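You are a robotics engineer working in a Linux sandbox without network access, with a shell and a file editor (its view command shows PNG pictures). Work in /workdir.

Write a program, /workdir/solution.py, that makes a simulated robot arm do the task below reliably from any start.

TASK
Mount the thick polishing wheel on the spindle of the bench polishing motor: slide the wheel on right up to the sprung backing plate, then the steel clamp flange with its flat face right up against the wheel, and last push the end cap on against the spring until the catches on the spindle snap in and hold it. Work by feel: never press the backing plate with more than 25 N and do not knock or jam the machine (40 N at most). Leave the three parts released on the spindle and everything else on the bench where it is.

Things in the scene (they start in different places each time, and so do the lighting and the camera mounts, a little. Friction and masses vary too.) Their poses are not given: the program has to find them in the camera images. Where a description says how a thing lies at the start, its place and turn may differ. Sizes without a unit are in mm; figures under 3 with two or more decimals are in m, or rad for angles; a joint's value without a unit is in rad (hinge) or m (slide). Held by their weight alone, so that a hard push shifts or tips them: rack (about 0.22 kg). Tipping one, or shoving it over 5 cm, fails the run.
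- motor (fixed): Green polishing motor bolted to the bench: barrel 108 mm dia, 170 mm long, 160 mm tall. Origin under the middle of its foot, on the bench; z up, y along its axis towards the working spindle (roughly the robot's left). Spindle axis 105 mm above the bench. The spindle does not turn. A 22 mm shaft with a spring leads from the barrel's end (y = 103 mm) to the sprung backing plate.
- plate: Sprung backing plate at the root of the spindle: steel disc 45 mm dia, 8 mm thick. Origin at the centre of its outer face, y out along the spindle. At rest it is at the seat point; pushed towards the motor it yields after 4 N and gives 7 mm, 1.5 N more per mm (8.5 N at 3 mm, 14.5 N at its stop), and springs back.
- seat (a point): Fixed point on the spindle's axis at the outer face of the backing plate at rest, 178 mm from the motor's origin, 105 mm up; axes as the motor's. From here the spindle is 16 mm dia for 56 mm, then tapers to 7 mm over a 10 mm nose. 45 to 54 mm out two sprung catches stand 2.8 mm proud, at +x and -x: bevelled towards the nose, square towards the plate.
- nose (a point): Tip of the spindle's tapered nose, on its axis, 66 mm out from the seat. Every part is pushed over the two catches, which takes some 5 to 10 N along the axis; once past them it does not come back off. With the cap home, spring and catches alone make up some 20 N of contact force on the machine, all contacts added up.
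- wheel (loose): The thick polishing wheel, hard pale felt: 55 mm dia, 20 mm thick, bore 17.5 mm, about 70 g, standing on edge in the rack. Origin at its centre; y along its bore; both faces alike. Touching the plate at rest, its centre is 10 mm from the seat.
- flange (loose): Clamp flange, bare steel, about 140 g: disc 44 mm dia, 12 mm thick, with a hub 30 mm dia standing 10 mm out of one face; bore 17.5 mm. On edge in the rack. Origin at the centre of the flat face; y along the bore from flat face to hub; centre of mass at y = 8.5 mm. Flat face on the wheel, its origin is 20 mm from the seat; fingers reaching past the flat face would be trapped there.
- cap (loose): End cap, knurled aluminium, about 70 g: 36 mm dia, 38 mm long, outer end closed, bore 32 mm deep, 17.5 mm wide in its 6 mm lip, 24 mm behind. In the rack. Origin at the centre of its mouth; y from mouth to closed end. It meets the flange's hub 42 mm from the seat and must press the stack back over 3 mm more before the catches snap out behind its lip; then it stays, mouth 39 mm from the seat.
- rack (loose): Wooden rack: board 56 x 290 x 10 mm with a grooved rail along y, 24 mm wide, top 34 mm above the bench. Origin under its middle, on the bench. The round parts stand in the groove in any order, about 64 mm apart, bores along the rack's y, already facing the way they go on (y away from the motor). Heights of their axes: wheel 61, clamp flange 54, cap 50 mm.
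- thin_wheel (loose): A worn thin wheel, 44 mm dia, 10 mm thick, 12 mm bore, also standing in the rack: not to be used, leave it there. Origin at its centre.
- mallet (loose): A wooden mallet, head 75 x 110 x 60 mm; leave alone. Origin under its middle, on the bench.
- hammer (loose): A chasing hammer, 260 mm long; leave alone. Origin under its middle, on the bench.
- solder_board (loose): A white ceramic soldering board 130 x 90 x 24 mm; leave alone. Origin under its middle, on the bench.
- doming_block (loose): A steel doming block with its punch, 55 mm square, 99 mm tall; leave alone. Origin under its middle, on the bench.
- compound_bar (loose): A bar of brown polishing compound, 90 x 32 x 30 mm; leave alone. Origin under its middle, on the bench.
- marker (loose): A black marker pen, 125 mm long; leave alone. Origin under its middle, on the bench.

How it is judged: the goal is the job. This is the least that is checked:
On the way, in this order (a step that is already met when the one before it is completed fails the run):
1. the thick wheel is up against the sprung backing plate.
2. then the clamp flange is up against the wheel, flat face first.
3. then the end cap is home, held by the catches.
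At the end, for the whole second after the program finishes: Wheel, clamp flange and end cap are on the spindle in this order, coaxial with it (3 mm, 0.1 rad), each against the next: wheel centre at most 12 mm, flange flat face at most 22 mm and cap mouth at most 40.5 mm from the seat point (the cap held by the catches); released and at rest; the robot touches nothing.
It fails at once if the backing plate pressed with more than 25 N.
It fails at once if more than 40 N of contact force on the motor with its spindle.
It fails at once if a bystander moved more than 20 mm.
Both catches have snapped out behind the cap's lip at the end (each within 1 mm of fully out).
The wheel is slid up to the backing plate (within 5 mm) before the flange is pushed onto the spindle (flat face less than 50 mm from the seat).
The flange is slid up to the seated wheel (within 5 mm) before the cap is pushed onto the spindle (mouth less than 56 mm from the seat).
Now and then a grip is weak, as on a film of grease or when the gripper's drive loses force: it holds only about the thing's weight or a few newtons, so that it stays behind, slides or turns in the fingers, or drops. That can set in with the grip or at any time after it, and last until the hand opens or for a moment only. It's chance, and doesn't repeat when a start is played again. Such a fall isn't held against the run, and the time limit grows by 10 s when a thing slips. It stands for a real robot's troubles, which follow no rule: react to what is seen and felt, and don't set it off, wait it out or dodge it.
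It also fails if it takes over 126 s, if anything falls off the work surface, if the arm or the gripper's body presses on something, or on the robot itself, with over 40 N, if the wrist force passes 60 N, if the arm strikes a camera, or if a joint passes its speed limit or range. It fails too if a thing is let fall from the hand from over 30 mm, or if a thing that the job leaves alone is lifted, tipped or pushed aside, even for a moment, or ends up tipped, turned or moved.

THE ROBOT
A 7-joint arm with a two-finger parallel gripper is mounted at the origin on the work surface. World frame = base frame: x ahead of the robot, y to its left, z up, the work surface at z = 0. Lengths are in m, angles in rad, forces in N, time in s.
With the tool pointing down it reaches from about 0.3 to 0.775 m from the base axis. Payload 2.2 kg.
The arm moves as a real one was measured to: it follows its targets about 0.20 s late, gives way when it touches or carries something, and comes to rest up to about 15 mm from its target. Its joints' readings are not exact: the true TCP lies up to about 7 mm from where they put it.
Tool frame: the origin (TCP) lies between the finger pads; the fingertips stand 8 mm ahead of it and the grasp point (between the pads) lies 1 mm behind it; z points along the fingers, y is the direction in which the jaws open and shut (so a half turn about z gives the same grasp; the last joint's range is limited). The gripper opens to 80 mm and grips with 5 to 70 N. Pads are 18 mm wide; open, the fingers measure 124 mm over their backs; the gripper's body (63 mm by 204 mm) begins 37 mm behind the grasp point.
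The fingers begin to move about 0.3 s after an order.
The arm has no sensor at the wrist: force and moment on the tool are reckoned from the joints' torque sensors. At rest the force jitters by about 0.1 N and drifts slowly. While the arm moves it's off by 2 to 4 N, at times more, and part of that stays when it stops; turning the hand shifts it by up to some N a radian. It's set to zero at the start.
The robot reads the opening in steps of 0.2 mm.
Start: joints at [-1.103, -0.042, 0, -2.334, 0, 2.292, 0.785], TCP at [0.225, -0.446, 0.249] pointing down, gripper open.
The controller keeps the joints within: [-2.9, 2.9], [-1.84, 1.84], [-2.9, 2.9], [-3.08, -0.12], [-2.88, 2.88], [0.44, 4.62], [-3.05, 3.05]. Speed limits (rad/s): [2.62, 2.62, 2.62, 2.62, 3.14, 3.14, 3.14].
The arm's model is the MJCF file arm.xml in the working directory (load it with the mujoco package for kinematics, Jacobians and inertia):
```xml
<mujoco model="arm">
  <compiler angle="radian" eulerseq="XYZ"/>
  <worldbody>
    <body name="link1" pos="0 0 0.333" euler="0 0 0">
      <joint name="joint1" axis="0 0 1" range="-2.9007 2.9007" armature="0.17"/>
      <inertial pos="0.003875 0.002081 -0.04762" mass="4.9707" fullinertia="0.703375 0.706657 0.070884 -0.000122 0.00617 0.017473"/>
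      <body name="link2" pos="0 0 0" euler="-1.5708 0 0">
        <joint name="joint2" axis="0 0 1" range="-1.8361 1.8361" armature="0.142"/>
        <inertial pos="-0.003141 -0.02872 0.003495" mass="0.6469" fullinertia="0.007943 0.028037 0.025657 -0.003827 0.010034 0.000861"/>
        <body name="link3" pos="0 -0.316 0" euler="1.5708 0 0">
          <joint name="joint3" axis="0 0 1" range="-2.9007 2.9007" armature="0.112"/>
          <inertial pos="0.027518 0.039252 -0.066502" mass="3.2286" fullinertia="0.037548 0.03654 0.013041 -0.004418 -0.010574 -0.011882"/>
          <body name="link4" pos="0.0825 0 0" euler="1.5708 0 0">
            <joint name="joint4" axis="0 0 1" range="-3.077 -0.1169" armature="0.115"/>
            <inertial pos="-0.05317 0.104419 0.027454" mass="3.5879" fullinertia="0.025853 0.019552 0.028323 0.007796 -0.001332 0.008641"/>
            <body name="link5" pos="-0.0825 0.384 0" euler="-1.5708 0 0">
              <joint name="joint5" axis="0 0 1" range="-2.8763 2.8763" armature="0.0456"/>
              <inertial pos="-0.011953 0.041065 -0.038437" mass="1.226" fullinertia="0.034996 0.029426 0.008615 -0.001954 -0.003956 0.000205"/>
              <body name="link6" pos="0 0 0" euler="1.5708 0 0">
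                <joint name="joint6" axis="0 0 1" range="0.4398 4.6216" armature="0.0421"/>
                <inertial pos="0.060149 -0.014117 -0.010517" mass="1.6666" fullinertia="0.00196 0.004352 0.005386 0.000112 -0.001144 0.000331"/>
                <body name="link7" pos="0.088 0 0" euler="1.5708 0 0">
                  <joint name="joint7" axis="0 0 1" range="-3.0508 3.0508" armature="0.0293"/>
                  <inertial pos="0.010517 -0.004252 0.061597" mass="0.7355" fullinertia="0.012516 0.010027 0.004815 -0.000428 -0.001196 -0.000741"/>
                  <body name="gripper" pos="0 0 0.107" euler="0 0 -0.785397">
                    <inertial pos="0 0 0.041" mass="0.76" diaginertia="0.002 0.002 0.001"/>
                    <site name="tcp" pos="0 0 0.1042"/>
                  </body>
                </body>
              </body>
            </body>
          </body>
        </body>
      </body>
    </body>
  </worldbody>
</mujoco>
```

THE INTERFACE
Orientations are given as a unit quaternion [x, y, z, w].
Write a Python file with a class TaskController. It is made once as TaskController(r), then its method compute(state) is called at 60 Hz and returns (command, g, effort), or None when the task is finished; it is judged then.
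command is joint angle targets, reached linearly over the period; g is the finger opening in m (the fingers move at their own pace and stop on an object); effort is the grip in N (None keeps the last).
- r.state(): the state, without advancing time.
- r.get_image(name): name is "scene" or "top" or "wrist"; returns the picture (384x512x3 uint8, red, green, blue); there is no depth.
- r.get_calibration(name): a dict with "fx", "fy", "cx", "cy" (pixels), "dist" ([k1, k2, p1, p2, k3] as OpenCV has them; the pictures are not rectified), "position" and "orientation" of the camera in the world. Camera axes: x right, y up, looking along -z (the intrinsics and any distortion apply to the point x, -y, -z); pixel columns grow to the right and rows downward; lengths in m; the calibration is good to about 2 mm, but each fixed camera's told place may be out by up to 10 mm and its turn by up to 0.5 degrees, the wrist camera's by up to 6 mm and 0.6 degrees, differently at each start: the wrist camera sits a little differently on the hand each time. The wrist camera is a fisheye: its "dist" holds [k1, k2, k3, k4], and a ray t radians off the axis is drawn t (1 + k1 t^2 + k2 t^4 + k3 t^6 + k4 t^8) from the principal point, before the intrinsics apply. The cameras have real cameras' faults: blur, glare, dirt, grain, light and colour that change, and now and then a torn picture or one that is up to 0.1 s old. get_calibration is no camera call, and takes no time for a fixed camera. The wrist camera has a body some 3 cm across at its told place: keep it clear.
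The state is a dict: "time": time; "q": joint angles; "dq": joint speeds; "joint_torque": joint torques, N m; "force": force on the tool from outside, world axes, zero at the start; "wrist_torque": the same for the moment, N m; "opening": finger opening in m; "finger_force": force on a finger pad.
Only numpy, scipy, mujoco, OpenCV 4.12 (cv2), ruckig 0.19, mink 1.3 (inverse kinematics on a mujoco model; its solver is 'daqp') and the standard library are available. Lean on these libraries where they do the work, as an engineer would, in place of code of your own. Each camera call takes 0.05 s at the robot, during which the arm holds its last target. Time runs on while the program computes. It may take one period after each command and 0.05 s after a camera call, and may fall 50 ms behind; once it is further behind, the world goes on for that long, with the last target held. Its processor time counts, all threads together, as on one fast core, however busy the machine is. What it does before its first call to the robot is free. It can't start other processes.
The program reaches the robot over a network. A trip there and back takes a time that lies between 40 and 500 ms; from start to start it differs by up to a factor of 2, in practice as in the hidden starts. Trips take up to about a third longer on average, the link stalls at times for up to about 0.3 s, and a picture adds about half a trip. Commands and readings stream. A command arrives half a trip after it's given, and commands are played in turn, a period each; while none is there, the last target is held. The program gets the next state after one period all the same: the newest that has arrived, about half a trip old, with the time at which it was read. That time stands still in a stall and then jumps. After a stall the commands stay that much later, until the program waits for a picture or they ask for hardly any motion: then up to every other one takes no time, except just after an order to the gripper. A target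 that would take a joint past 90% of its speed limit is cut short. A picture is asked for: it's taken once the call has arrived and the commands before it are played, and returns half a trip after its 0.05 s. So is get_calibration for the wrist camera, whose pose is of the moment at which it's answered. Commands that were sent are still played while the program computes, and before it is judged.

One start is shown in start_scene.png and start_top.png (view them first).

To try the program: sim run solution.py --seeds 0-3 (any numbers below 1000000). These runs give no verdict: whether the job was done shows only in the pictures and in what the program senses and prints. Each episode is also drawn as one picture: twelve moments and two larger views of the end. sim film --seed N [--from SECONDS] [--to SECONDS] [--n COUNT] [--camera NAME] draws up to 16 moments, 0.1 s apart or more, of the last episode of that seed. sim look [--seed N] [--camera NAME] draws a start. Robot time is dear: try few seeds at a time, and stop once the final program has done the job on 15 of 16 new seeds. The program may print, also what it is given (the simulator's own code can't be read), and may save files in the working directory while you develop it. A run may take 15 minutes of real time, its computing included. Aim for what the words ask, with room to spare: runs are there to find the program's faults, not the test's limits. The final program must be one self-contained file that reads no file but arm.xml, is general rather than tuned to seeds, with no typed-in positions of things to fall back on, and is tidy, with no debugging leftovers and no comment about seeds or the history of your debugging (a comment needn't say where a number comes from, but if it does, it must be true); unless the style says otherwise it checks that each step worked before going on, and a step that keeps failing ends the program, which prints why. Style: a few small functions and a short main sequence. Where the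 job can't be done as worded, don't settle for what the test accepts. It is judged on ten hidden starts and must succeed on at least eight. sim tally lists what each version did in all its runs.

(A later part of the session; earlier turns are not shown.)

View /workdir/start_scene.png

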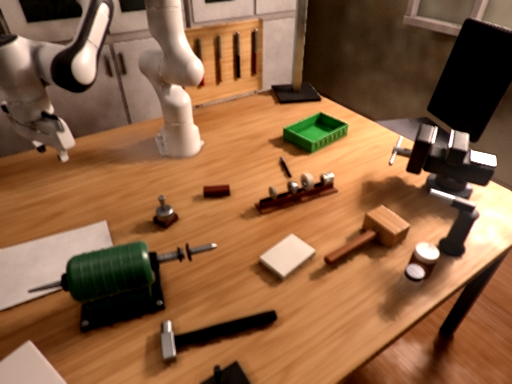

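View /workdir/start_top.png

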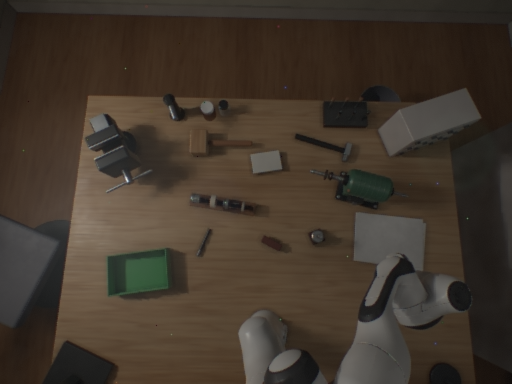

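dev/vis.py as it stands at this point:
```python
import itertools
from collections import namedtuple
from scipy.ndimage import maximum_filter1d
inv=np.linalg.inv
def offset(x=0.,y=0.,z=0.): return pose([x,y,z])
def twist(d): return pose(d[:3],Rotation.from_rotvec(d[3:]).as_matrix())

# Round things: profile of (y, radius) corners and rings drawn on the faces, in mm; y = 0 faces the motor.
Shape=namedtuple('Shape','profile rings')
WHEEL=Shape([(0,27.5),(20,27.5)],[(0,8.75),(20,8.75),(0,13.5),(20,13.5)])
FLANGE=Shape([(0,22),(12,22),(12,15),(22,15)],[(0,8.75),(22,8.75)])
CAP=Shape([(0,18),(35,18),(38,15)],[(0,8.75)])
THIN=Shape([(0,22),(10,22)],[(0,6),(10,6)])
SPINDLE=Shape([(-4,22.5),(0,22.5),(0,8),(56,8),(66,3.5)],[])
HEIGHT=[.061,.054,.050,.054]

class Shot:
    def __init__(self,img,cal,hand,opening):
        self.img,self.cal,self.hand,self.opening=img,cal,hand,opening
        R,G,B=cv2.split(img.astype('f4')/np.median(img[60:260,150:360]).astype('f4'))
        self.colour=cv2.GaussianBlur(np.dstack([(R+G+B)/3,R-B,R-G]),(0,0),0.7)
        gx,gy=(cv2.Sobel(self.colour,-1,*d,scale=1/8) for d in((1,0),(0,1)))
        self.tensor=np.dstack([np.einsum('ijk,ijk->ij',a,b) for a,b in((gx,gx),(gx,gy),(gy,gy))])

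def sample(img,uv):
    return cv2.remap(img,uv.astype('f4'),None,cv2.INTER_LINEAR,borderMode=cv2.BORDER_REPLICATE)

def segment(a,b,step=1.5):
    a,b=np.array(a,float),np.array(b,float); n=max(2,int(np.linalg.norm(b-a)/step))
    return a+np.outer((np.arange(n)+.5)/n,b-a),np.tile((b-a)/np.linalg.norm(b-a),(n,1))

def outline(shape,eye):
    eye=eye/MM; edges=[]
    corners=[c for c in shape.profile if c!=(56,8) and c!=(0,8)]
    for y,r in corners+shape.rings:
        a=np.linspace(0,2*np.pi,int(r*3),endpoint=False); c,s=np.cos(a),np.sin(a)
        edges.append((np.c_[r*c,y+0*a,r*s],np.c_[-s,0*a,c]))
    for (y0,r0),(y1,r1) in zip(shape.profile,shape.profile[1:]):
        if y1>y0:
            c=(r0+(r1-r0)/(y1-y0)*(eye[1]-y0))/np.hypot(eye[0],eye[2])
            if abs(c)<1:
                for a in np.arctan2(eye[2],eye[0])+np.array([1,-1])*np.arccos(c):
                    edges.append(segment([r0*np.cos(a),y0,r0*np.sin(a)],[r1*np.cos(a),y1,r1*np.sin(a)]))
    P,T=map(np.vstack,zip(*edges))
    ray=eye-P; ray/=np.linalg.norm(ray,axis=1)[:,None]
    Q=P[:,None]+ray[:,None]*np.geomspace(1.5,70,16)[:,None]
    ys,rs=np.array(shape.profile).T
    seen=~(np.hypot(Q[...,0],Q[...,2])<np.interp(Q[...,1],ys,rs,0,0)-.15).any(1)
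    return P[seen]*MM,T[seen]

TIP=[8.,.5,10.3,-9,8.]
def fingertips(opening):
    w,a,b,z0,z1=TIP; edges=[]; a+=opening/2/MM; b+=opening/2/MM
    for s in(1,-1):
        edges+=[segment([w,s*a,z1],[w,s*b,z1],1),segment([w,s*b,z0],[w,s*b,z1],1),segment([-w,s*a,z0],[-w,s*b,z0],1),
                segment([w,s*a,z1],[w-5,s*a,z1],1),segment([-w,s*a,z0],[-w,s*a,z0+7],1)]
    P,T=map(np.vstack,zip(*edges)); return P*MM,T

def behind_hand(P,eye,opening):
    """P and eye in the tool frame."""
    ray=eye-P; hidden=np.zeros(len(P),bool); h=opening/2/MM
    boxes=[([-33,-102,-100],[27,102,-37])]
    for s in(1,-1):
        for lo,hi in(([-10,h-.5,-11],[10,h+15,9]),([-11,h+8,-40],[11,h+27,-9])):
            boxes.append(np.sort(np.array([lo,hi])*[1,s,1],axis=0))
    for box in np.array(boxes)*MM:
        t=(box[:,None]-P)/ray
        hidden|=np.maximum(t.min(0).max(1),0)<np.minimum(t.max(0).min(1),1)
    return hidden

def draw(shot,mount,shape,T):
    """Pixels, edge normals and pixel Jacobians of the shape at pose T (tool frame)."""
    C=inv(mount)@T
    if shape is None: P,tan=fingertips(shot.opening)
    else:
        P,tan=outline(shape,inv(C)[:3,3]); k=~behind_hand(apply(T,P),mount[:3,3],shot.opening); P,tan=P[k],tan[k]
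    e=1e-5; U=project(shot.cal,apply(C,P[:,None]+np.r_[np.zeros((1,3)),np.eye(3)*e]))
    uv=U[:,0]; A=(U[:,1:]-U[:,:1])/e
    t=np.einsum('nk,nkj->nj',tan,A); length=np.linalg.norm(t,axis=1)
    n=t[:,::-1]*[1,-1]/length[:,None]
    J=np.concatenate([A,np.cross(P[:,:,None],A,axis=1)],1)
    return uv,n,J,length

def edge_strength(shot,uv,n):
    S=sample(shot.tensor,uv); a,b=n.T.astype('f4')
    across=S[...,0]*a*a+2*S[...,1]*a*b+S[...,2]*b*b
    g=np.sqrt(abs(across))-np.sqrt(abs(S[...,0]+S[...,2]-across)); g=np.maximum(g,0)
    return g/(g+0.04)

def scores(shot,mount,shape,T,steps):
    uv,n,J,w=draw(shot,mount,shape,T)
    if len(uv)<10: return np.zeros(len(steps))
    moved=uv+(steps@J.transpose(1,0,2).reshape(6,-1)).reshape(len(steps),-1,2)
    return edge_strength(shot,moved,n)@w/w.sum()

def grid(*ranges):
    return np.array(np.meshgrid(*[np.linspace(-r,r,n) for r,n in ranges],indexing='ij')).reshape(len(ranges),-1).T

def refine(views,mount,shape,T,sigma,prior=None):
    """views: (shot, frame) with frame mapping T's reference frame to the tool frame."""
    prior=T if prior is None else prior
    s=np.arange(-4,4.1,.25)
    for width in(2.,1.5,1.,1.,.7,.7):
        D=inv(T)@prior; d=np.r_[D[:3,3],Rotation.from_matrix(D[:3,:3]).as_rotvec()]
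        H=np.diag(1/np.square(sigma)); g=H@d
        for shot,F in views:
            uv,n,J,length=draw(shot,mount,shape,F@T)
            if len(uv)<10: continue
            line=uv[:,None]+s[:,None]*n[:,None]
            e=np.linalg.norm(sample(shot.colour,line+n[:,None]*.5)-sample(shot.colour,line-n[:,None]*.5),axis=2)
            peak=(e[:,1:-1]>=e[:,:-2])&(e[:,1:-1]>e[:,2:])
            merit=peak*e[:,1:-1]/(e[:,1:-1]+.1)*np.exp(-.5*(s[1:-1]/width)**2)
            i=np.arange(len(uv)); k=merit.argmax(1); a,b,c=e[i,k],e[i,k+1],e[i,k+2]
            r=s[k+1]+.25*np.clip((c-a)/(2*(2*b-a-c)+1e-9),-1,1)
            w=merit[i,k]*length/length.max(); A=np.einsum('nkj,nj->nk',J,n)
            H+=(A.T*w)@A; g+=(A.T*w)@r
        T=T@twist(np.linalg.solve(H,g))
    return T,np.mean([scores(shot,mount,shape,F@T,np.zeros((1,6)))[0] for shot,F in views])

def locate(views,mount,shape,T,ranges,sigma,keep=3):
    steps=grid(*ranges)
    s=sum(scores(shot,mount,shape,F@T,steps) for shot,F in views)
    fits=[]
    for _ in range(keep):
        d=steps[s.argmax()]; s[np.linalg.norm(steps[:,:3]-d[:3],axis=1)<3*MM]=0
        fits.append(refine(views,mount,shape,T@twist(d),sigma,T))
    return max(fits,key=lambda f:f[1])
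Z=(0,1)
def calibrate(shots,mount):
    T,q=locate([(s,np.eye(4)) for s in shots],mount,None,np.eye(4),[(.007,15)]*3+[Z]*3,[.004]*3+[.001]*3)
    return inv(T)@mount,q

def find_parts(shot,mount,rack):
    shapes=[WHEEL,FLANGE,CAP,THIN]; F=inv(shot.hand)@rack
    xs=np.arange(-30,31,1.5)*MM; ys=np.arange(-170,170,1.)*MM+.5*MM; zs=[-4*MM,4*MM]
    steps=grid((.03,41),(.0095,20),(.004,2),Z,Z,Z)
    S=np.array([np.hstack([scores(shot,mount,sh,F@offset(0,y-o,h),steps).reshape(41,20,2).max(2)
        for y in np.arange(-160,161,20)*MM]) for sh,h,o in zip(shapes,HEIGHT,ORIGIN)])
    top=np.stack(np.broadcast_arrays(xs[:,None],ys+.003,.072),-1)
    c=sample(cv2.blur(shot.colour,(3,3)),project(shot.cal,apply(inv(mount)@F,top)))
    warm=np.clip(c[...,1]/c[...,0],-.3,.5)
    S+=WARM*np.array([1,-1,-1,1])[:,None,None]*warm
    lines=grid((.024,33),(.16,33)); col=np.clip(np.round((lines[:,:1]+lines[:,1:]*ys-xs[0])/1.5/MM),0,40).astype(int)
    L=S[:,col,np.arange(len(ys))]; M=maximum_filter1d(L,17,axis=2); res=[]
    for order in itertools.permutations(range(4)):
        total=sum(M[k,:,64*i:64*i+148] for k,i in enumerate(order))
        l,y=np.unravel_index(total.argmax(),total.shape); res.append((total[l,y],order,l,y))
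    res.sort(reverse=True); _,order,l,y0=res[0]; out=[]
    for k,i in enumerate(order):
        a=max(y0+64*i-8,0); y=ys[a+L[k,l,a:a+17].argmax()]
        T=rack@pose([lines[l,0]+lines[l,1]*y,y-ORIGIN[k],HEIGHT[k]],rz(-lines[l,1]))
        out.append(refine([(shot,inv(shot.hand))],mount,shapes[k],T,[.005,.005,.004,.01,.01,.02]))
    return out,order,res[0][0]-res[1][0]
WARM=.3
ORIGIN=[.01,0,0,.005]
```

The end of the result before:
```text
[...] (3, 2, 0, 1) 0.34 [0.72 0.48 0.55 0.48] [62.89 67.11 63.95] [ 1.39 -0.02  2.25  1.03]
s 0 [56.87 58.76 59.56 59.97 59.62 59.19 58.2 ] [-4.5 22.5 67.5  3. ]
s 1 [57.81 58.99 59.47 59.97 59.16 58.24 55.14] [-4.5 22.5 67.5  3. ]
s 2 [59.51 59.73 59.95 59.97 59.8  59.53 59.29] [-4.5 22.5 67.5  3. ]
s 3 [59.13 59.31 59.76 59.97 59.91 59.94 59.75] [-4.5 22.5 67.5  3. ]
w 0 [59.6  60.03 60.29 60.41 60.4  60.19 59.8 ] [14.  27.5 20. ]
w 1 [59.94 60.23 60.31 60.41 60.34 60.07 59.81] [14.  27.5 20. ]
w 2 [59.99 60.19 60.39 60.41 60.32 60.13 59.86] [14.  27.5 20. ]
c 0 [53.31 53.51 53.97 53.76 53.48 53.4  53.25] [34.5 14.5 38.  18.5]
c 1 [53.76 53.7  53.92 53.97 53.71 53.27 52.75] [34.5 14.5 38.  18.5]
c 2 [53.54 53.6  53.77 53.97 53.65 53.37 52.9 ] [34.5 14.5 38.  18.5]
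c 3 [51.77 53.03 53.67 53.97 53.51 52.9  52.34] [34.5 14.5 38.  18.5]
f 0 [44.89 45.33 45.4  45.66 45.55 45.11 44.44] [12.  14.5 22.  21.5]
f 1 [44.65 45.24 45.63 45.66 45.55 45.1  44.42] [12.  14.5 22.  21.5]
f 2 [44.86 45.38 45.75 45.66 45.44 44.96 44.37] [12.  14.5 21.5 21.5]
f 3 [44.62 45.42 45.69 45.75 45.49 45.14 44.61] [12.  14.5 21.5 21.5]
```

```bash
cd /workdir; cat > solution.py <<'E'
"""Mount the polishing wheel, the clamp flange and the end cap on the motor's spindle.

The fixed cameras find the motor and the rack roughly. The wrist camera, calibrated on the
fingertips, fits outlines to the spindle and to the parts, in the rack and in the hand. The arm
is a spring, so a push is bounded by how far its target may run ahead of the hand.
Poses are 4x4 matrices; a round thing's frame has y along its axis, away from the motor.
"""
import itertools
from collections import deque, namedtuple

import cv2
import mink
import mujoco
import numpy as np
import ruckig
from numpy.linalg import inv, norm
from scipy.ndimage import maximum_filter1d
from scipy.spatial.transform import Rotation

cv2.setNumThreads(1)
MM, DT = 1e-3, 1 / 60

# Corners (y, radius) of the profile and of rings on the faces, in mm from the face that leads.
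Shape = namedtuple("Shape", "profile rings")
# height: of the axis in the rack; origin, grip: y of the part's origin and of the pads' middle;
# home: the leading face's distance from the seat when mounted; press: force that seats it.
Part = namedtuple("Part", "name shape width height weight origin grip home press")
WHEEL = Part("wheel", Shape([(0, 27.5), (20, 27.5)], [(y, r) for y in (0, 20) for r in (8.75, 14)]),
             0.055, 0.061, 0.7, 0.010, 0.011, 0.0, 8)
FLANGE = Part("flange", Shape([(0, 21.8), (12, 21.8), (12, 14.8), (22, 14.8)], [(0, 8.75), (22, 8.75)]),
              0.044, 0.054, 1.4, 0.0, 0.012, 0.020, 9)
CAP = Part("cap", Shape([(0, 18.4), (34.5, 18.4), (38, 14.5)], [(0, 8.75)]),
           0.036, 0.050, 0.7, 0.0, 0.015, 0.039, 15)
THIN = Part("thin wheel", Shape([(0, 22), (10, 22)], [(0, 6), (10, 6)]),
            0.044, 0.054, None, 0.005, None, None, None)
SPINDLE = Shape([(-4.5, 22.5), (0, 22.5), (0, 8), (56, 8), (66.5, 3.3)], [])
NOSE = 0.066
OPEN = 0.08
TIP = [8., .5, 10.3, -9, 8.]


class Failure(Exception):
    """A step that kept failing."""


# ---------------------------------------------------------------- geometry

def pose(x=0.0, y=0.0, z=0.0, rx=0.0, ry=0.0, rz=0.0):
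    T = np.eye(4)
    T[:3, :3], T[:3, 3] = Rotation.from_rotvec([rx, ry, rz]).as_matrix(), (x, y, z)
    return T


def vector(T):
    return np.r_[T[:3, 3], Rotation.from_matrix(T[:3, :3]).as_rotvec()]


def apply(T, points):
    return points @ T[:3, :3].T + T[:3, 3]


def grid(*spans):
    """All combinations of n values between -r and r, for each (r, n)."""
    return np.array(list(itertools.product(*[np.linspace(-r, r, n) for r, n in spans])))


# The hand pointing down, jaws across the y axis and the camera on the motor's side.
DOWN = pose(rx=np.pi) @ pose(rz=np.pi / 2)
FIXED = (0, 1)


# ---------------------------------------------------------------- cameras

def camera_pose(cal):
    """The camera in the world, with x right, y down and z ahead."""
    return pose(*cal["position"], *Rotation.from_quat(cal["orientation"]).as_rotvec()) @ pose(rx=np.pi)


def project(cal, points):
    K = np.array([[cal["fx"], 0, cal["cx"]], [0, cal["fy"], cal["cy"]], [0, 0, 1]])
    lens = cv2.fisheye if len(cal["dist"]) == 4 else cv2
    uv = lens.projectPoints(points.reshape(1, -1, 3), np.zeros(3), np.zeros(3), K, np.array(cal["dist"]))[0]
    return uv.reshape(*points.shape[:-1], 2)


def sample(image, uv):
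    return cv2.remap(image, uv.astype("f4"), None, cv2.INTER_LINEAR, borderMode=cv2.BORDER_REPLICATE)


CELL = 0.004
BENCH = np.stack(np.meshgrid(np.arange(0.2, 0.9, CELL), np.arange(-0.65, 0.65, CELL), indexing="ij"), -1)


def plan_view(image, cal, z):
    points = np.dstack([BENCH, np.full(BENCH.shape[:2], z)])
    return sample(cv2.GaussianBlur(image, (0, 0), 0.8), project(cal, apply(inv(camera_pose(cal)), points)))


def find_bar(evidence, width, length, pieces, allowed):
    """Score and pose of the rectangle that stands out best in a plan view, all along its length."""
    rows, cols = evidence.shape
    step, across = length / pieces / CELL, round(width / CELL - 1) | 1
    side, end = round(width / 2 / CELL + 3.5), round(length / 2 / CELL + 3)
    found = []
    for yaw in np.arange(-0.7, 0.71, 0.035):
        M = cv2.getRotationMatrix2D((cols / 2, rows / 2), -np.degrees(yaw), 1) + [[0, 0, 0], [0, 0, 80]]
        turned = cv2.warpAffine(evidence, M, (cols, rows + 160))
        inside, rim, cap = (cv2.blur(turned, k) for k in ((round(step) | 1, across), (round(step) | 1, 5), (5, across)))
        contrast = inside - (np.roll(rim, side, 0) + np.roll(rim, -side, 0)) / 2
        along = [np.roll(contrast, round((k - (pieces - 1) / 2) * step), 1) for k in range(pieces)]
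        score = (np.min(along, 0) + np.mean(along, 0)) / 2 - 0.15 * (np.roll(cap, end, 1) + np.roll(cap, -end, 1))
        score = cv2.warpAffine(score, M, (cols, rows), flags=cv2.INTER_LINEAR | cv2.WARP_INVERSE_MAP) * allowed
        found.append((score.max(), pose(*BENCH.reshape(-1, 2)[score.argmax()], rz=yaw)))
    return max(found, key=lambda f: f[0])


def survey(pictures):
    """Rough poses of the seat and the rack: a green barrel and a dark red board in the fixed cameras."""
    green = red = 0
    for image, cal in pictures:
        R, G, _ = cv2.split(np.log(plan_view(image, cal, 0.105) + np.float32(8)))
        green += np.clip((G - R + 0.05) / 0.25, 0, 1) / len(pictures)
        view = plan_view(image, cal, 0.015)
        R, G, _ = cv2.split(np.log(view + np.float32(8)))
        darker = np.log(cv2.medianBlur(view, 51)[..., 1] + np.float32(8)) - G
        red += np.clip(darker / 0.6, 0, 1) * np.clip(0.6 + (R - G - np.median(R - G)) / 0.3, 0, 1) / len(pictures)
    reach = norm(BENCH, axis=2) < 0.74
    room_ahead = norm(BENCH + [0, 0.35], axis=2) < 0.74
    motor_score, motor = find_bar(green, 0.108, 0.170, 2, reach & room_ahead)
    past_nose = (BENCH - motor[:2, 3]) @ motor[:2, 1] > 0.33
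    rack_score, rack = find_bar(red, 0.056, 0.290, 6, reach & past_nose)
    if min(motor_score, rack_score) < 0.1:
        raise Failure("the fixed cameras do not show the motor and the rack")
    return motor @ pose(y=0.178, z=0.105), rack


# ---------------------------------------------------------------- outlines in the wrist camera

def segment(a, b, step=1.5):
    a, b = np.array(a, float), np.array(b, float)
    n = max(2, int(norm(b - a) / step))
    return a + np.outer((np.arange(n) + 0.5) / n, b - a), np.tile((b - a) / norm(b - a), (n, 1))


def round_edges(shape, eye):
    """Points (mm) and tangents of a round shape's rims and flanks as seen from the eye."""
    edges = []
    for y, r in [corner for corner in shape.profile if corner[1] != 8] + shape.rings:
        a = np.linspace(0, 2 * np.pi, int(3 * r), endpoint=False)
        edges.append((np.c_[r * np.cos(a), y + 0 * a, r * np.sin(a)], np.c_[-np.sin(a), 0 * a, np.cos(a)]))
    for (y0, r0), (y1, r1) in zip(shape.profile, shape.profile[1:]):
        graze = (r0 + (r1 - r0) / (y1 - y0) * (eye[1] - y0)) / np.hypot(eye[0], eye[2]) if y1 > y0 else 1
        if abs(graze) < 1:
            for a in np.arctan2(eye[2], eye[0]) + np.array([1, -1]) * np.arccos(graze):
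                edges.append(segment([r0 * np.cos(a), y0, r0 * np.sin(a)], [r1 * np.cos(a), y1, r1 * np.sin(a)]))
    points, tangents = map(np.vstack, zip(*edges))
    sight = (eye - points) / norm(eye - points, axis=1, keepdims=True)
    x, y, z = (points + sight * np.geomspace(1.5, 70, 16)[:, None, None]).T
    seen = (np.hypot(x, z) > np.interp(y, *np.transpose(shape.profile), 0, 0) - 0.15).all(1)
    return points[seen], tangents[seen]


def fingertip_edges(half_opening):
    """Points (mm, tool frame) and tangents of the black fingertips' clear edges."""
    w, inner, outer, root, tip = TIP
    edges = []
    for side in (1, -1):
        a, b = side * (half_opening + inner), side * (half_opening + outer)
        ends = [((w, a, tip), (w, b, tip)), ((w, b, root), (w, b, tip)), ((-w, a, root), (-w, b, root)),
                ((w, a, tip), (w - 5, a, tip)), ((-w, a, root), (-w, a, root + 7))]
        edges += [segment(*pair, step=1) for pair in ends]
    return map(np.vstack, zip(*edges))


def behind_hand(points, eye, half_opening):
    """Which points (mm, tool frame) the fingers or the gripper's body hide."""
    h = half_opening
    finger = np.array([[[-10, h - 0.5, -11], [10, h + 15, 9]], [[-11, h + 8, -40], [11, h + 27, -9]]])
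    boxes = np.vstack([finger, finger * [1, -1, 1], [[[-33, -102, -100], [27, 102, -37]]]])
    t = (boxes[:, :, None] - points) / (eye - points)
    return (np.maximum(t.min(1).max(2), 0) < np.minimum(t.max(1).min(2), 1)).any(0)


class View:
    """A wrist picture with the hand's pose; the shape None stands for the fingertips."""

    def __init__(self, image, cal, hand, mount, opening):
        self.cal, self.hand, self.mount, self.half_opening = cal, hand, mount, opening / 2 / MM
        R, G, B = cv2.split(image.astype("f4") / np.float32(np.median(image[60:260, 150:360]) + 1))
        self.colour = cv2.GaussianBlur(np.dstack([(R + G + B) / 3, R - B, R - G]), (0, 0), 0.7)
        gx, gy = (cv2.Sobel(self.colour, -1, *d, scale=1 / 8) for d in ((1, 0), (0, 1)))
        self.tensor = np.dstack([np.einsum("ijk,ijk->ij", *g) for g in ((gx, gx), (gx, gy), (gy, gy))])

    def outline(self, shape, T):
        """Pixels, normals, Jacobians by pose, and weights of the visible edges of a shape at T."""
        in_tool = inv(self.hand) @ T
        in_camera = inv(self.mount) @ in_tool
        if shape is None:
            points, tangents = fingertip_edges(self.half_opening)
        else:
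            points, tangents = round_edges(shape, inv(in_camera)[:3, 3] / MM)
            seen = ~behind_hand(apply(in_tool, points * MM) / MM, self.mount[:3, 3] / MM, self.half_opening)
            seen[:1] = True
            points, tangents = points[seen], tangents[seen]
        points = points * MM
        uv = project(self.cal, apply(in_camera, points[:, None] + np.eye(4, 3, -1) * 1e-5))
        shift = (uv[:, 1:] - uv[:, :1]) / 1e-5
        along = np.einsum("nk,nkj->nj", tangents, shift)
        length = norm(along, axis=1)
        jacobian = np.concatenate([shift, np.cross(points[:, :, None], shift, axis=1)], 1)
        return uv[:, 0], along[:, ::-1] * [1, -1] / length[:, None], jacobian, length / length.max()

    def match(self, shape, T, steps=np.zeros((1, 6))):
        """How well (0 to 1) the picture's edges follow the outline, for each small step from T."""
        uv, normal, jacobian, weight = self.outline(shape, T)
        S = sample(self.tensor, uv + np.tensordot(steps, jacobian, (1, 1)))
        a, b = normal.T.astype("f4")
        across = abs(S[..., 0] * a * a + 2 * S[..., 1] * a * b + S[..., 2] * b * b)
        edge = np.maximum(np.sqrt(across) - np.sqrt(abs(S[..., 0] + S[..., 2] - across)), 0)
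        return edge / (edge + 0.04) @ weight / max(weight.sum(), 10)

    def edge_equations(self, shape, T, spread):
        """Normal equations that pull the outline onto the edges within about spread pixels."""
        uv, normal, jacobian, weight = self.outline(shape, T)
        s = np.arange(-4.5, 4.6, 0.25)
        colours = sample(self.colour, uv[:, None] + s[:, None] * normal[:, None])
        edge, s = norm(colours[:, 4:] - colours[:, :-4], axis=2), s[3:-3]
        before, here, after = edge[:, :-2], edge[:, 1:-1], edge[:, 2:]
        merit = (here >= before) * (here > after) * here / (here + 0.1) * np.exp(-0.5 * (s / spread) ** 2)
        place = s + 0.125 * (after - before) / np.maximum(2 * here - before - after, 1e-6)
        best = np.arange(len(uv)), merit.argmax(1)
        A = np.einsum("nkj,nj->nk", jacobian, normal)
        weighted = A.T * merit[best] * weight
        return weighted @ A, weighted @ place[best]


def refine(views, shape, T, sigma, prior=None):
    """Fit a shape's pose to the edges, sigma being the trust in the prior; returns pose and match."""
    prior = T if prior is None else prior
    trust = np.diag(1 / np.square(sigma))
    for spread in (2, 1.5, 1, 1, 0.7, 0.7):
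        H, g = map(sum, zip(*[view.edge_equations(shape, T, spread) for view in views]))
        T = T @ pose(*np.linalg.solve(H + trust, g + trust @ vector(inv(T) @ prior)))
    return T, np.mean([view.match(shape, T) for view in views])


def locate(views, shape, starts, spans, sigma):
    """Search a grid round each start pose, then refine the best few places."""
    steps = grid(*spans)
    scores = np.array([sum(view.match(shape, T, steps) for view in views) for T in starts])
    fits = []
    for _ in range(3):
        i, k = np.unravel_index(scores.argmax(), scores.shape)
        scores[i, norm(steps[:, :3] - steps[k, :3], axis=1) < 3 * MM] = 0
        fits.append(refine(views, shape, starts[i] @ pose(*steps[k]), sigma, starts[i]))
    return max(fits, key=lambda fit: fit[1])


def find_parts(view, rack):
    """Poses of the parts by name, and their mean match: the best row of four, about 64 mm apart."""
    parts, felt = (WHEEL, FLANGE, CAP, THIN), np.array([1, -1, -1, 1])
    xs, ys = np.linspace(-0.03, 0.03, 41), np.arange(-169.5, 170) * MM
    steps = grid((0.03, 41), (0.0095, 20), (0.004, 2), FIXED, FIXED, FIXED)
    scores = np.array([np.hstack([view.match(p.shape, rack @ pose(0, y - p.origin, p.height), steps)
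                                  .reshape(41, 20, 2).max(2) for y in np.linspace(-0.16, 0.16, 17)]) for p in parts])
    tops = np.stack(np.broadcast_arrays(xs[:, None], ys + 0.003, 0.072), -1)
    colour = sample(view.colour, project(view.cal, apply(inv(view.hand @ view.mount) @ rack, tops)))
    scores += 0.3 * felt[:, None, None] * np.clip(colour[..., 1] / (colour[..., 0] + 0.01), -0.3, 0.5)
    lines = grid((0.024, 33), (0.16, 33))
    columns = np.round((lines[:, :1] + lines[:, 1:] * ys - xs[0]) / (xs[1] - xs[0])).astype(int).clip(0, 40)
    on_line = scores[:, columns, np.arange(len(ys))]
    nearby = maximum_filter1d(on_line, 17, axis=2)
    orders = list(itertools.permutations(range(4)))
    totals = np.array([sum(nearby[k, :, 64 * slot:64 * slot + 148] for k, slot in enumerate(o)) for o in orders])
    order, line, first = np.unravel_index(totals.argmax(), totals.shape)
    x, slope = lines[line]
    fits = []
    for k, (p, slot) in enumerate(zip(parts, orders[order])):
        low = max(first + 64 * slot - 8, 0)
        y = ys[low + on_line[k, line, low:low + 17].argmax()]
        start = rack @ pose(x + slope * y, y - p.origin, p.height, rz=-slope)
        fits.append(refine([view], p.shape, start, [0.005, 0.005, 0.004, 0.005, 0.001, 0.01]))
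    centres = np.array([T[:3, 3] for T, _ in fits])
    yaw = -np.arctan(np.polyfit(centres[:, 1], centres[:, 0], 1)[0])
    return {p.name: pose(*c, rz=yaw) for p, c in zip(parts, centres)}, np.mean([match for _, match in fits])


# ---------------------------------------------------------------- the arm

class Arm:
    """Moves the hand; methods that take time are generators that yield once a period."""
    JOINT_GAIN = np.diag([40, 30, 50, 25, 35, 25, 10])
    TOOL_GAIN = np.diag([400, 400, 400, 15, 15, 15])
    FRICTION = np.array([0.65, 1.0, 0.4, 1.05, 1.2, 0.62, 0.38])
    TORQUE_BIAS = np.array([0.4, 0, 0, 0, 0, 0.3, 0])
    HAND_LOAD = 2.1

    def __init__(self, robot):
        model = mujoco.MjModel.from_xml_path("arm.xml")
        self.target, self.actual = mink.Configuration(model), mink.Configuration(model)
        self.tasks = mink.FrameTask("tcp", "site", 1, 0.3), mink.PostureTask(model, np.eye(7)[2] * 0.1)
        self.robot, self.history = robot, deque(maxlen=120)
        self.read(robot.state())
        self.target.update(self.state["q"])
        self.x = vector(self.hand @ inv(DOWN))
        self.trim, self.sliding = np.zeros(6), np.zeros(7)
        self.opening, self.load = OPEN, 0
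        self.aim(self.x)
        self.cal = robot.get_calibration("wrist")
        self.trip = robot.state()["time"] - self.state["time"]
        self.mount = inv(self.hand) @ camera_pose(self.cal)

    def read(self, state):
        self.state = state
        self.actual.update(state["q"])
        self.hand = self.actual.get_transform_frame_to_world("tcp", "site").as_matrix()
        self.history.append((state["time"], self.hand[:3, 3]))

    def still(self, duration):
        recent = [p for t, p in self.history if t >= self.state["time"] - duration]
        return len(recent) > 3 and np.ptp(recent, axis=0).max() < 0.3 * MM

    def aim(self, x):
        """Set the joint command for the pose x, with friction and weight fed forward."""
        previous, self.x = self.target.q, x
        last_joint = 0.75 * np.pi + np.arctan2(x[1], x[0]) - x[5]
        swivel = -np.clip((last_joint - 2.7) / 0.7, 0, 1.1)  # keeps the last joint off its limit
        self.tasks[0].set_target(mink.SE3.from_matrix(pose(*x) @ DOWN))
        self.tasks[1].set_target(np.eye(7)[2] * swivel)
        for _ in range(2):
            self.target.integrate_inplace(mink.solve_ik(self.target, self.tasks, DT, "daqp", 1e-8, limits=[]), DT)
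        self.sliding = np.clip(self.sliding + (self.target.q - previous) / 0.001, -1, 1)
        J = np.kron(np.eye(2), (pose(*x) @ DOWN)[:3, :3]) @ self.target.get_frame_jacobian("tcp", "site")
        give = inv(self.JOINT_GAIN + J.T @ self.TOOL_GAIN @ J)
        torque = self.FRICTION * self.sliding + self.TORQUE_BIAS + J[2] * (self.HAND_LOAD + self.load)
        self.command = self.target.q + give @ torque
        self.compliance = J[:3] @ give @ J[:3].T

    def wait(self, duration):
        for _ in range(round(duration / DT)):
            yield

    def move(self, *poses, speed=0.45):
        """Go through the poses, rounding the corners."""
        planner, now, step = ruckig.Ruckig(6, DT), ruckig.InputParameter(6), ruckig.OutputParameter(6)
        now.current_position, now.synchronization = self.x, ruckig.Synchronization.Phase
        now.max_velocity, now.max_acceleration, now.max_jerk = [speed] * 3 + [1] * 3, [1] * 3 + [3] * 3, [8] * 3 + [25] * 3
        for T in poses:
            now.target_position = goal = vector(T @ inv(DOWN)) + self.trim
            working = True
            while working and (T is poses[-1] or norm(goal[:3] - self.x[:3]) > 0.012):
                working = planner.update(now, step) == ruckig.Result.Working
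                step.pass_to_input(now)
                self.aim(np.array(step.new_position))
                yield

    def settle(self):
        yield from self.wait(self.trip + 0.3)
        for _ in range(90):
            if self.still(0.12):
                break
            yield

    def reach(self, T, speed=0.1, tolerance=0.8 * MM):
        """Move to a free pose and trim away what the arm falls short by."""
        for _ in range(4):
            yield from self.move(T, speed=speed)
            yield from self.settle()
            error = vector(T @ inv(DOWN)) - vector(self.hand @ inv(DOWN))
            print("   reach", (error * 1e3).round(1))
            if abs(error[:3]).max() < tolerance and abs(error[3:]).max() < 0.012:
                return
            self.trim = self.trim + 0.8 * error

    def grip(self, opening):
        self.opening = opening
        yield from self.wait(self.trip + 0.45)
        for _ in range(10):
            before = self.state["opening"]
            yield from self.wait(0.15)
            if abs(self.state["opening"] - before) < 0.3 * MM:
                break

    def look(self):
        yield from self.wait(0.45)
        for _ in range(3):
            image = self.robot.get_image("wrist")
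            self.read(self.robot.state())
            if abs(self.state["dq"]).max() < 0.02:
                break
        return View(image, self.cal, self.hand, self.mount, self.state["opening"])

    def push(self, axis, distance, press, most=16):
        """Advance along the axis until the hand stops: with at most `most` N on the way, `press` N after `distance`."""
        start, origin, give = self.x, self.hand[:3, 3], axis @ self.compliance @ axis
        ahead, waited, zero = 0, 0, self.state["force"]
        while waited < self.trip + 0.2 or not self.still(0.3):
            gone = (self.hand[:3, 3] - origin) @ axis
            limit = min(gone + most * give, distance + press * give)
            if (zero - self.state["force"]) @ axis > most + 4:
                limit = ahead
            waited = waited + DT if limit < ahead + 0.1 * MM else 0
            ahead = max(ahead, min(ahead + 0.03 * DT, limit))
            self.aim(start + np.r_[axis, 0, 0, 0] * ahead)
            yield
        return (zero - self.state["force"]) @ axis


# ---------------------------------------------------------------- the job

def grasp_pose(part):
    """The hand in the part's frame."""
    return pose(y=part.grip, z=2 * MM if part is CAP else 0) @ DOWN


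def above(T, z):
    return pose(z=z - T[2, 3]) @ T


def calibrate(arm, views):
    """Correct the wrist camera's place on the hand from where it sees the fingertips."""
    tips = [View.__new__(View) for _ in views]
    for tip, view in zip(tips, views):
        vars(tip).update(vars(view), hand=np.eye(4))
    T, match = locate(tips, None, [np.eye(4)], [(0.008, 17)] * 3 + [FIXED] * 3, [0.004] * 3 + [0.001] * 3)
    print("cal", (vector(T) * 1e3).round(1), round(match, 2))
    if match < 0.35:
        raise Failure("the wrist camera does not show the fingertips")
    arm.mount = inv(T) @ arm.mount
    for view in views:
        view.mount = arm.mount


def find_spindle(arm, seat):
    views = [(yield from arm.look())]
    arm.opening = 0.03
    over = seat @ pose(y=0.07, z=0.045) @ DOWN
    yield from arm.move(above(over, 0.22), over)
    views.append((yield from arm.look()))
    arm.opening = OPEN
    calibrate(arm, views)
    spans = [(0.045, 46), (0.03, 21), (0.008, 3), FIXED, FIXED, (0.15, 7)]
    seat, match = locate(views[1:], SPINDLE, [seat], spans, [0.03, 0.03, 0.006, 0.008, 0.001, 0.15])
    print("spindle", (vector(seat) * 1e3).round(1), round(match, 2))
    yield from arm.move(seat @ pose(y=0.105, z=0.005) @ DOWN, speed=0.15)
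    views.append((yield from arm.look()))
    seat, match = refine(views[1:], SPINDLE, seat, [0.005, 0.005, 0.005, 0.008, 0.001, 0.05])
    print("spindle", (vector(seat) * 1e3).round(1), round(match, 2))
    if match < 0.4:
        raise Failure("the wrist camera does not show the spindle")
    return seat


def scan_rack(arm, rack):
    yield from arm.move(above(arm.hand, 0.15), rack @ pose(y=0.10, z=0.15) @ DOWN)
    places, match = find_parts((yield from arm.look()), rack)
    print("rack", {k: (vector(v) * 1e3).round(1) for k, v in places.items()}, round(match, 2))
    if match < 0.35:
        raise Failure("the wrist camera does not show the parts in the rack")
    return places


def pick(arm, part, place):
    arm.trim, arm.load = np.zeros(6), 0
    hover = place @ pose(z=0.048) @ grasp_pose(part)
    if norm(hover[:2, 3] - arm.hand[:2, 3]) > 0.22:
        yield from arm.move(above(arm.hand, 0.16), above(hover, 0.16), hover)
    else:
        yield from arm.move(hover)
    view = yield from arm.look()
    spans = [(0.006, 13), (0.006, 13), (0.003, 3), FIXED, FIXED, FIXED]
    T, match = locate([view], part.shape, [place], spans, [0.004, 0.004, 0.002, 0.005, 0.001, 0.005])
    print(part.name, "in rack", (vector(inv(place) @ T) * 1e3).round(1), round(match, 2))
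    if match < 0.3:
        raise Failure(f"the {part.name} is not in its place in the rack")
    yield from arm.reach(T @ grasp_pose(part), tolerance=1.2 * MM)
    yield from arm.grip(part.width - 0.004)
    print("   grip", arm.state["opening"], arm.state["finger_force"])
    held = inv(arm.hand) @ T
    arm.load = part.weight
    yield from arm.move(T @ pose(z=0.02) @ grasp_pose(part), speed=0.1)
    return held


def mount(arm, part, seat, held):
    arm.trim = np.zeros(6)
    ready = seat @ pose(y=NOSE + 0.02) @ grasp_pose(part)
    yield from arm.move(above(pose(*arm.x) @ DOWN, 0.15), above(ready @ pose(x=-0.03), 0.15), ready)
    view = yield from arm.look()
    print("   grip", arm.state["opening"], arm.state["finger_force"])
    nominal = inv(grasp_pose(part))
    spans = [(0.002, 3), (0.008, 17), (0.008, 17), FIXED, FIXED, FIXED]
    T, match = locate([view], part.shape, [view.hand @ nominal], spans, [0.001, 0.004, 0.004, 0.04, 0.001, 0.01])
    print("   held", (vector(inv(view.hand @ nominal) @ T) * 1e3).round(1), round(match, 2), "expected",
          (vector(inv(nominal) @ held) * 1e3).round(1))
    if match < 0.3 or arm.state["finger_force"] < 1:
        raise Failure("lost")
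    held = inv(view.hand) @ T
    bare = SPINDLE if part is WHEEL else Shape([(part.home / MM + 5, 8)] + SPINDLE.profile[-2:], [])
    S, match = refine([view], bare, seat, [0.002, 0.001, 0.001, 0.003, 0.001, 0.005])
    print("   spindle", (vector(inv(seat) @ S) * 1e3).round(1), round(match, 2))
    seat = S
    yield from arm.reach(seat @ pose(y=NOSE + 0.008) @ inv(held))
    depth = (inv(seat) @ arm.hand @ held)[1, 3]
    force = yield from arm.push(-seat[:3, 1], depth - part.home, part.press)
    at = vector(inv(seat) @ arm.hand @ held)
    print("   pushed", (at * 1e3).round(1), round(force, 1), arm.state["opening"], arm.state["finger_force"])
    yield from arm.move(seat @ pose(y=max(at[1], part.home)) @ inv(held), speed=0.06)
    yield from arm.settle()
    print("   eased", (vector(inv(seat) @ arm.hand @ held) * 1e3).round(1))
    arm.load = 0
    yield from arm.grip(OPEN)
    yield from arm.move(seat @ pose(y=part.home + 0.05, z=0.045) @ inv(held), speed=0.2)
    view = yield from arm.look()
    spans = [(0.002, 3), (0.015, 31), (0.002, 3), FIXED, FIXED, FIXED]
    T, match = locate([view], part.shape, [seat @ pose(y=part.home)], spans, [0.001, 0.01, 0.001, 0.02, 0.001, 0.02])
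    print("   mounted", (vector(inv(seat) @ T) * 1e3).round(1), round(match, 2), round(arm.state["time"], 1))


def job(arm):
    seat, rack = survey([(arm.robot.get_image(c), arm.robot.get_calibration(c)) for c in ("top", "scene")])
    print("survey", (vector(seat) * 1e3).round(1), (vector(rack) * 1e3).round(1), arm.trip)
    seat = yield from find_spindle(arm, seat)
    places = yield from scan_rack(arm, rack)
    for part in (WHEEL, FLANGE, CAP):
        held = yield from pick(arm, part, places[part.name])
        yield from mount(arm, part, seat, held)


class TaskController:
    def __init__(self, robot):
        self.arm = Arm(robot)
        self.steps = job(self.arm)

    def compute(self, state):
        self.arm.read(state)
        try:
            next(self.steps)
        except StopIteration:
            return None
        except Failure as reason:
            print("Stopped:", reason)
            return None
        return self.arm.command, self.arm.opening, 60
E
cat > dev/wrap.py <<'E'


import pickle as _pk, time as _tm, traceback as _tb
np.set_printoptions(linewidth=200, suppress=True)
_REC = dict(log=[], shots=[], fixed=[], seat=None)
_V, _T, _S = View.__init__, TaskController, survey
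def _vi(self, image, cal, hand, mount, opening):
    _V(self, image, cal, hand, mount, opening)
    _REC['shots'].append(dict(img=image, cal=cal, hand=hand, mount=mount, opening=opening, t=_REC['log'][-1]['time'] if _REC['log'] else 0))
View.__init__ = _vi
def survey(p):
    _REC['fixed'] = p
    return _S(p)
class TaskController(_T):
    def compute(self, state):
        try: out = super().compute(state)
        except Exception: print(_tb.format_exc()); out = None
        a = self.arm
        _REC['log'].append(dict(state, cmd=a.command, ref=a.target.q, x=a.x, trim=a.trim, g=a.opening, hand=a.hand, sliding=a.sliding, load=a.load))
        if out is None:
            n = 'data/r_%d.pkl' % (_tm.time_ns() // 1000000 % 10**9); print(n); _REC['mount'] = a.mount
            _pk.dump(_REC, open(n, 'wb'))
        return out
E
cat > dev/go.sh <<'E'
cd /workdir; cat solution.py dev/wrap.py > dev/logged.py; sim run dev/logged.py --seeds $1 | tee dev/last.txt | tee -a dev/all.txt
E
cat > dev/t4.py <<'E'
import sys,pickle,glob,time; sys.path.insert(0,'.')
from solution import *
np.set_printoptions(linewidth=200,precision=2,suppress=True)
class R:
    def __init__(s,D): s.D=D
    def state(s): return s.D['shots'][0]['st']
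    def get_calibration(s,n): return s.D['shots'][0]['cal']
for f in sorted(glob.glob('data/p2_*'))[:3]:
    D=pickle.load(open(f,'rb')); a=Arm(R(D)); print(a.x,a.command-a.state['q'],a.compliance*1e3); t=time.process_time(); seat,rack=survey(D['fixed']); print(time.process_time()-t); V=[]
    for s in D['shots']:
        a.read(s['st']); V.append(View(s['img'],a.cal,a.hand,a.mount,s['st']['opening']))
    calibrate(a,V[:2]); print(time.process_time()-t)
    T,q=locate(V[1:2],SPINDLE,[seat],[(0.045, 46), (0.03, 21), (0.008, 3), FIXED, FIXED, (0.15, 7)],[0.03, 0.03, 0.006, 0.008, 0.001, 0.15]); print(vector(inv(seat)@T)*1e3,q,time.process_time()-t)
    P,q=find_parts(V[2],rack); print([vector(inv(rack)@T)*1e3 for T in P.values()],q,time.process_time()-t)
    t=time.process_time(); Q=[a.command for _ in a.move(above(seat@DOWN,.22),seat@pose(y=.1)@DOWN,rack@pose(y=.1,z=.15)@DOWN)]; print(len(Q)/60,(time.process_time()-t)/len(Q),abs(np.diff(Q,axis=0)).max(0)*60,Q[-1])
E
OMP_NUM_THREADS=1 python dev/t4.py
```

```text
[ 0.23 -0.45  0.25 -0.   -0.    0.47] [ 0.01 -0.01 -0.01 -0.   -0.    0.    0.  ] [[ 1.86  0.22  0.15]
 [ 0.22  1.53 -0.3 ]
 [ 0.15 -0.3   1.81]]
0.42621887599999997
cal [-3.   3.7 -2.6  0.3 -0.  -0.4] 0.66
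0.571197579
[ 17.63   0.84   3.86  -1.25   0.   -67.47] 0.5976274691526048 0.9838488310000001
[array([-4.78, 48.43, 63.01,  0.  ,  0.  , 61.52]), array([ -8.47, 121.57,  55.95,   0.  ,   0.  ,  61.52]), array([  3.11, -68.9 ,  51.92,   0.  ,   0.  ,  61.52]), array([ -0.2 , -16.57,  54.47,   0.  ,   0.  ,  61.52])] 0.4839632217775287 2.011089498
3.533333333333333 0.0005770861415094344 [1.45 1.16 0.78 1.79 1.51 1.03 1.76] [ 0.72  0.49 -0.19 -1.86  0.09  2.34  2.78]
[ 0.23 -0.45  0.25 -0.   -0.    0.47] [ 0.01 -0.01 -0.01 -0.   -0.    0.    0.  ] [[ 1.86  0.22  0.15]
 [ 0.22  1.53 -0.3 ]
 [ 0.15 -0.3   1.81]]
0.3971599029999999
cal [ 0.3  3.3 -4.6  0.1 -0.  -0.2] 0.75
0.5410489510000001
[ 23.94  -4.61   3.64  -0.21  -0.01 -73.63] 0.5871573598398117 0.8681606959999999
[array([-11.61,  35.48,  63.25,   0.  ,   0.  ,  70.82]), array([ -2.48, -85.21,  58.32,   0.  ,   0.  ,  70.82]), array([-16.2 , 110.23,  52.71,   0.  ,   0.  ,  70.82]), array([ -7.13, -19.67,  55.12,   0.  ,   0.  ,  70.82])] 0.5223902792106649 1.9340138980000003
3.3666666666666667 0.0005779954702970312 [2.05 0.9  1.28 1.1  1.96 1.11 1.92] [ 1.2   0.75 -0.69 -1.62  0.55  2.17  2.87]
[ 0.23 -0.45  0.25 -0.   -0.    0.47] [ 0.01 -0.01 -0.01 -0.   -0.    0.    0.  ] [[ 1.86  0.22  0.15]
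 [ 0.22  1.53 -0.3 ]
 [ 0.15 -0.3   1.81]]
0.38997973900000016
cal [-1.4 -1.1 -1.8 -0.2 -0.   0.2] 0.71
0.5328443570000001
[ 5.25 -9.22  3.01 -0.79 -0.    9.38] 0.6299705046522215 0.9190724270000006
[array([ -7.35, 100.22,  62.96,   0.  ,   0.  ,  48.63]), array([  1.51, -81.64,  55.82,   0.  ,   0.  ,  48.63]), array([ -1.36, -19.35,  52.95,   0.  ,   0.  ,  48.63]), array([-4.46, 44.9 , 54.49,  0.  ,  0.  , 48.63])] 0.6012192747464258 1.8442912270000003
3.35 0.0005808238358208952 [2.19 1.01 1.41 1.11 2.24 1.13 1.6 ] [ 1.25  0.72 -0.69 -1.67  0.54  2.19  2.87]
```

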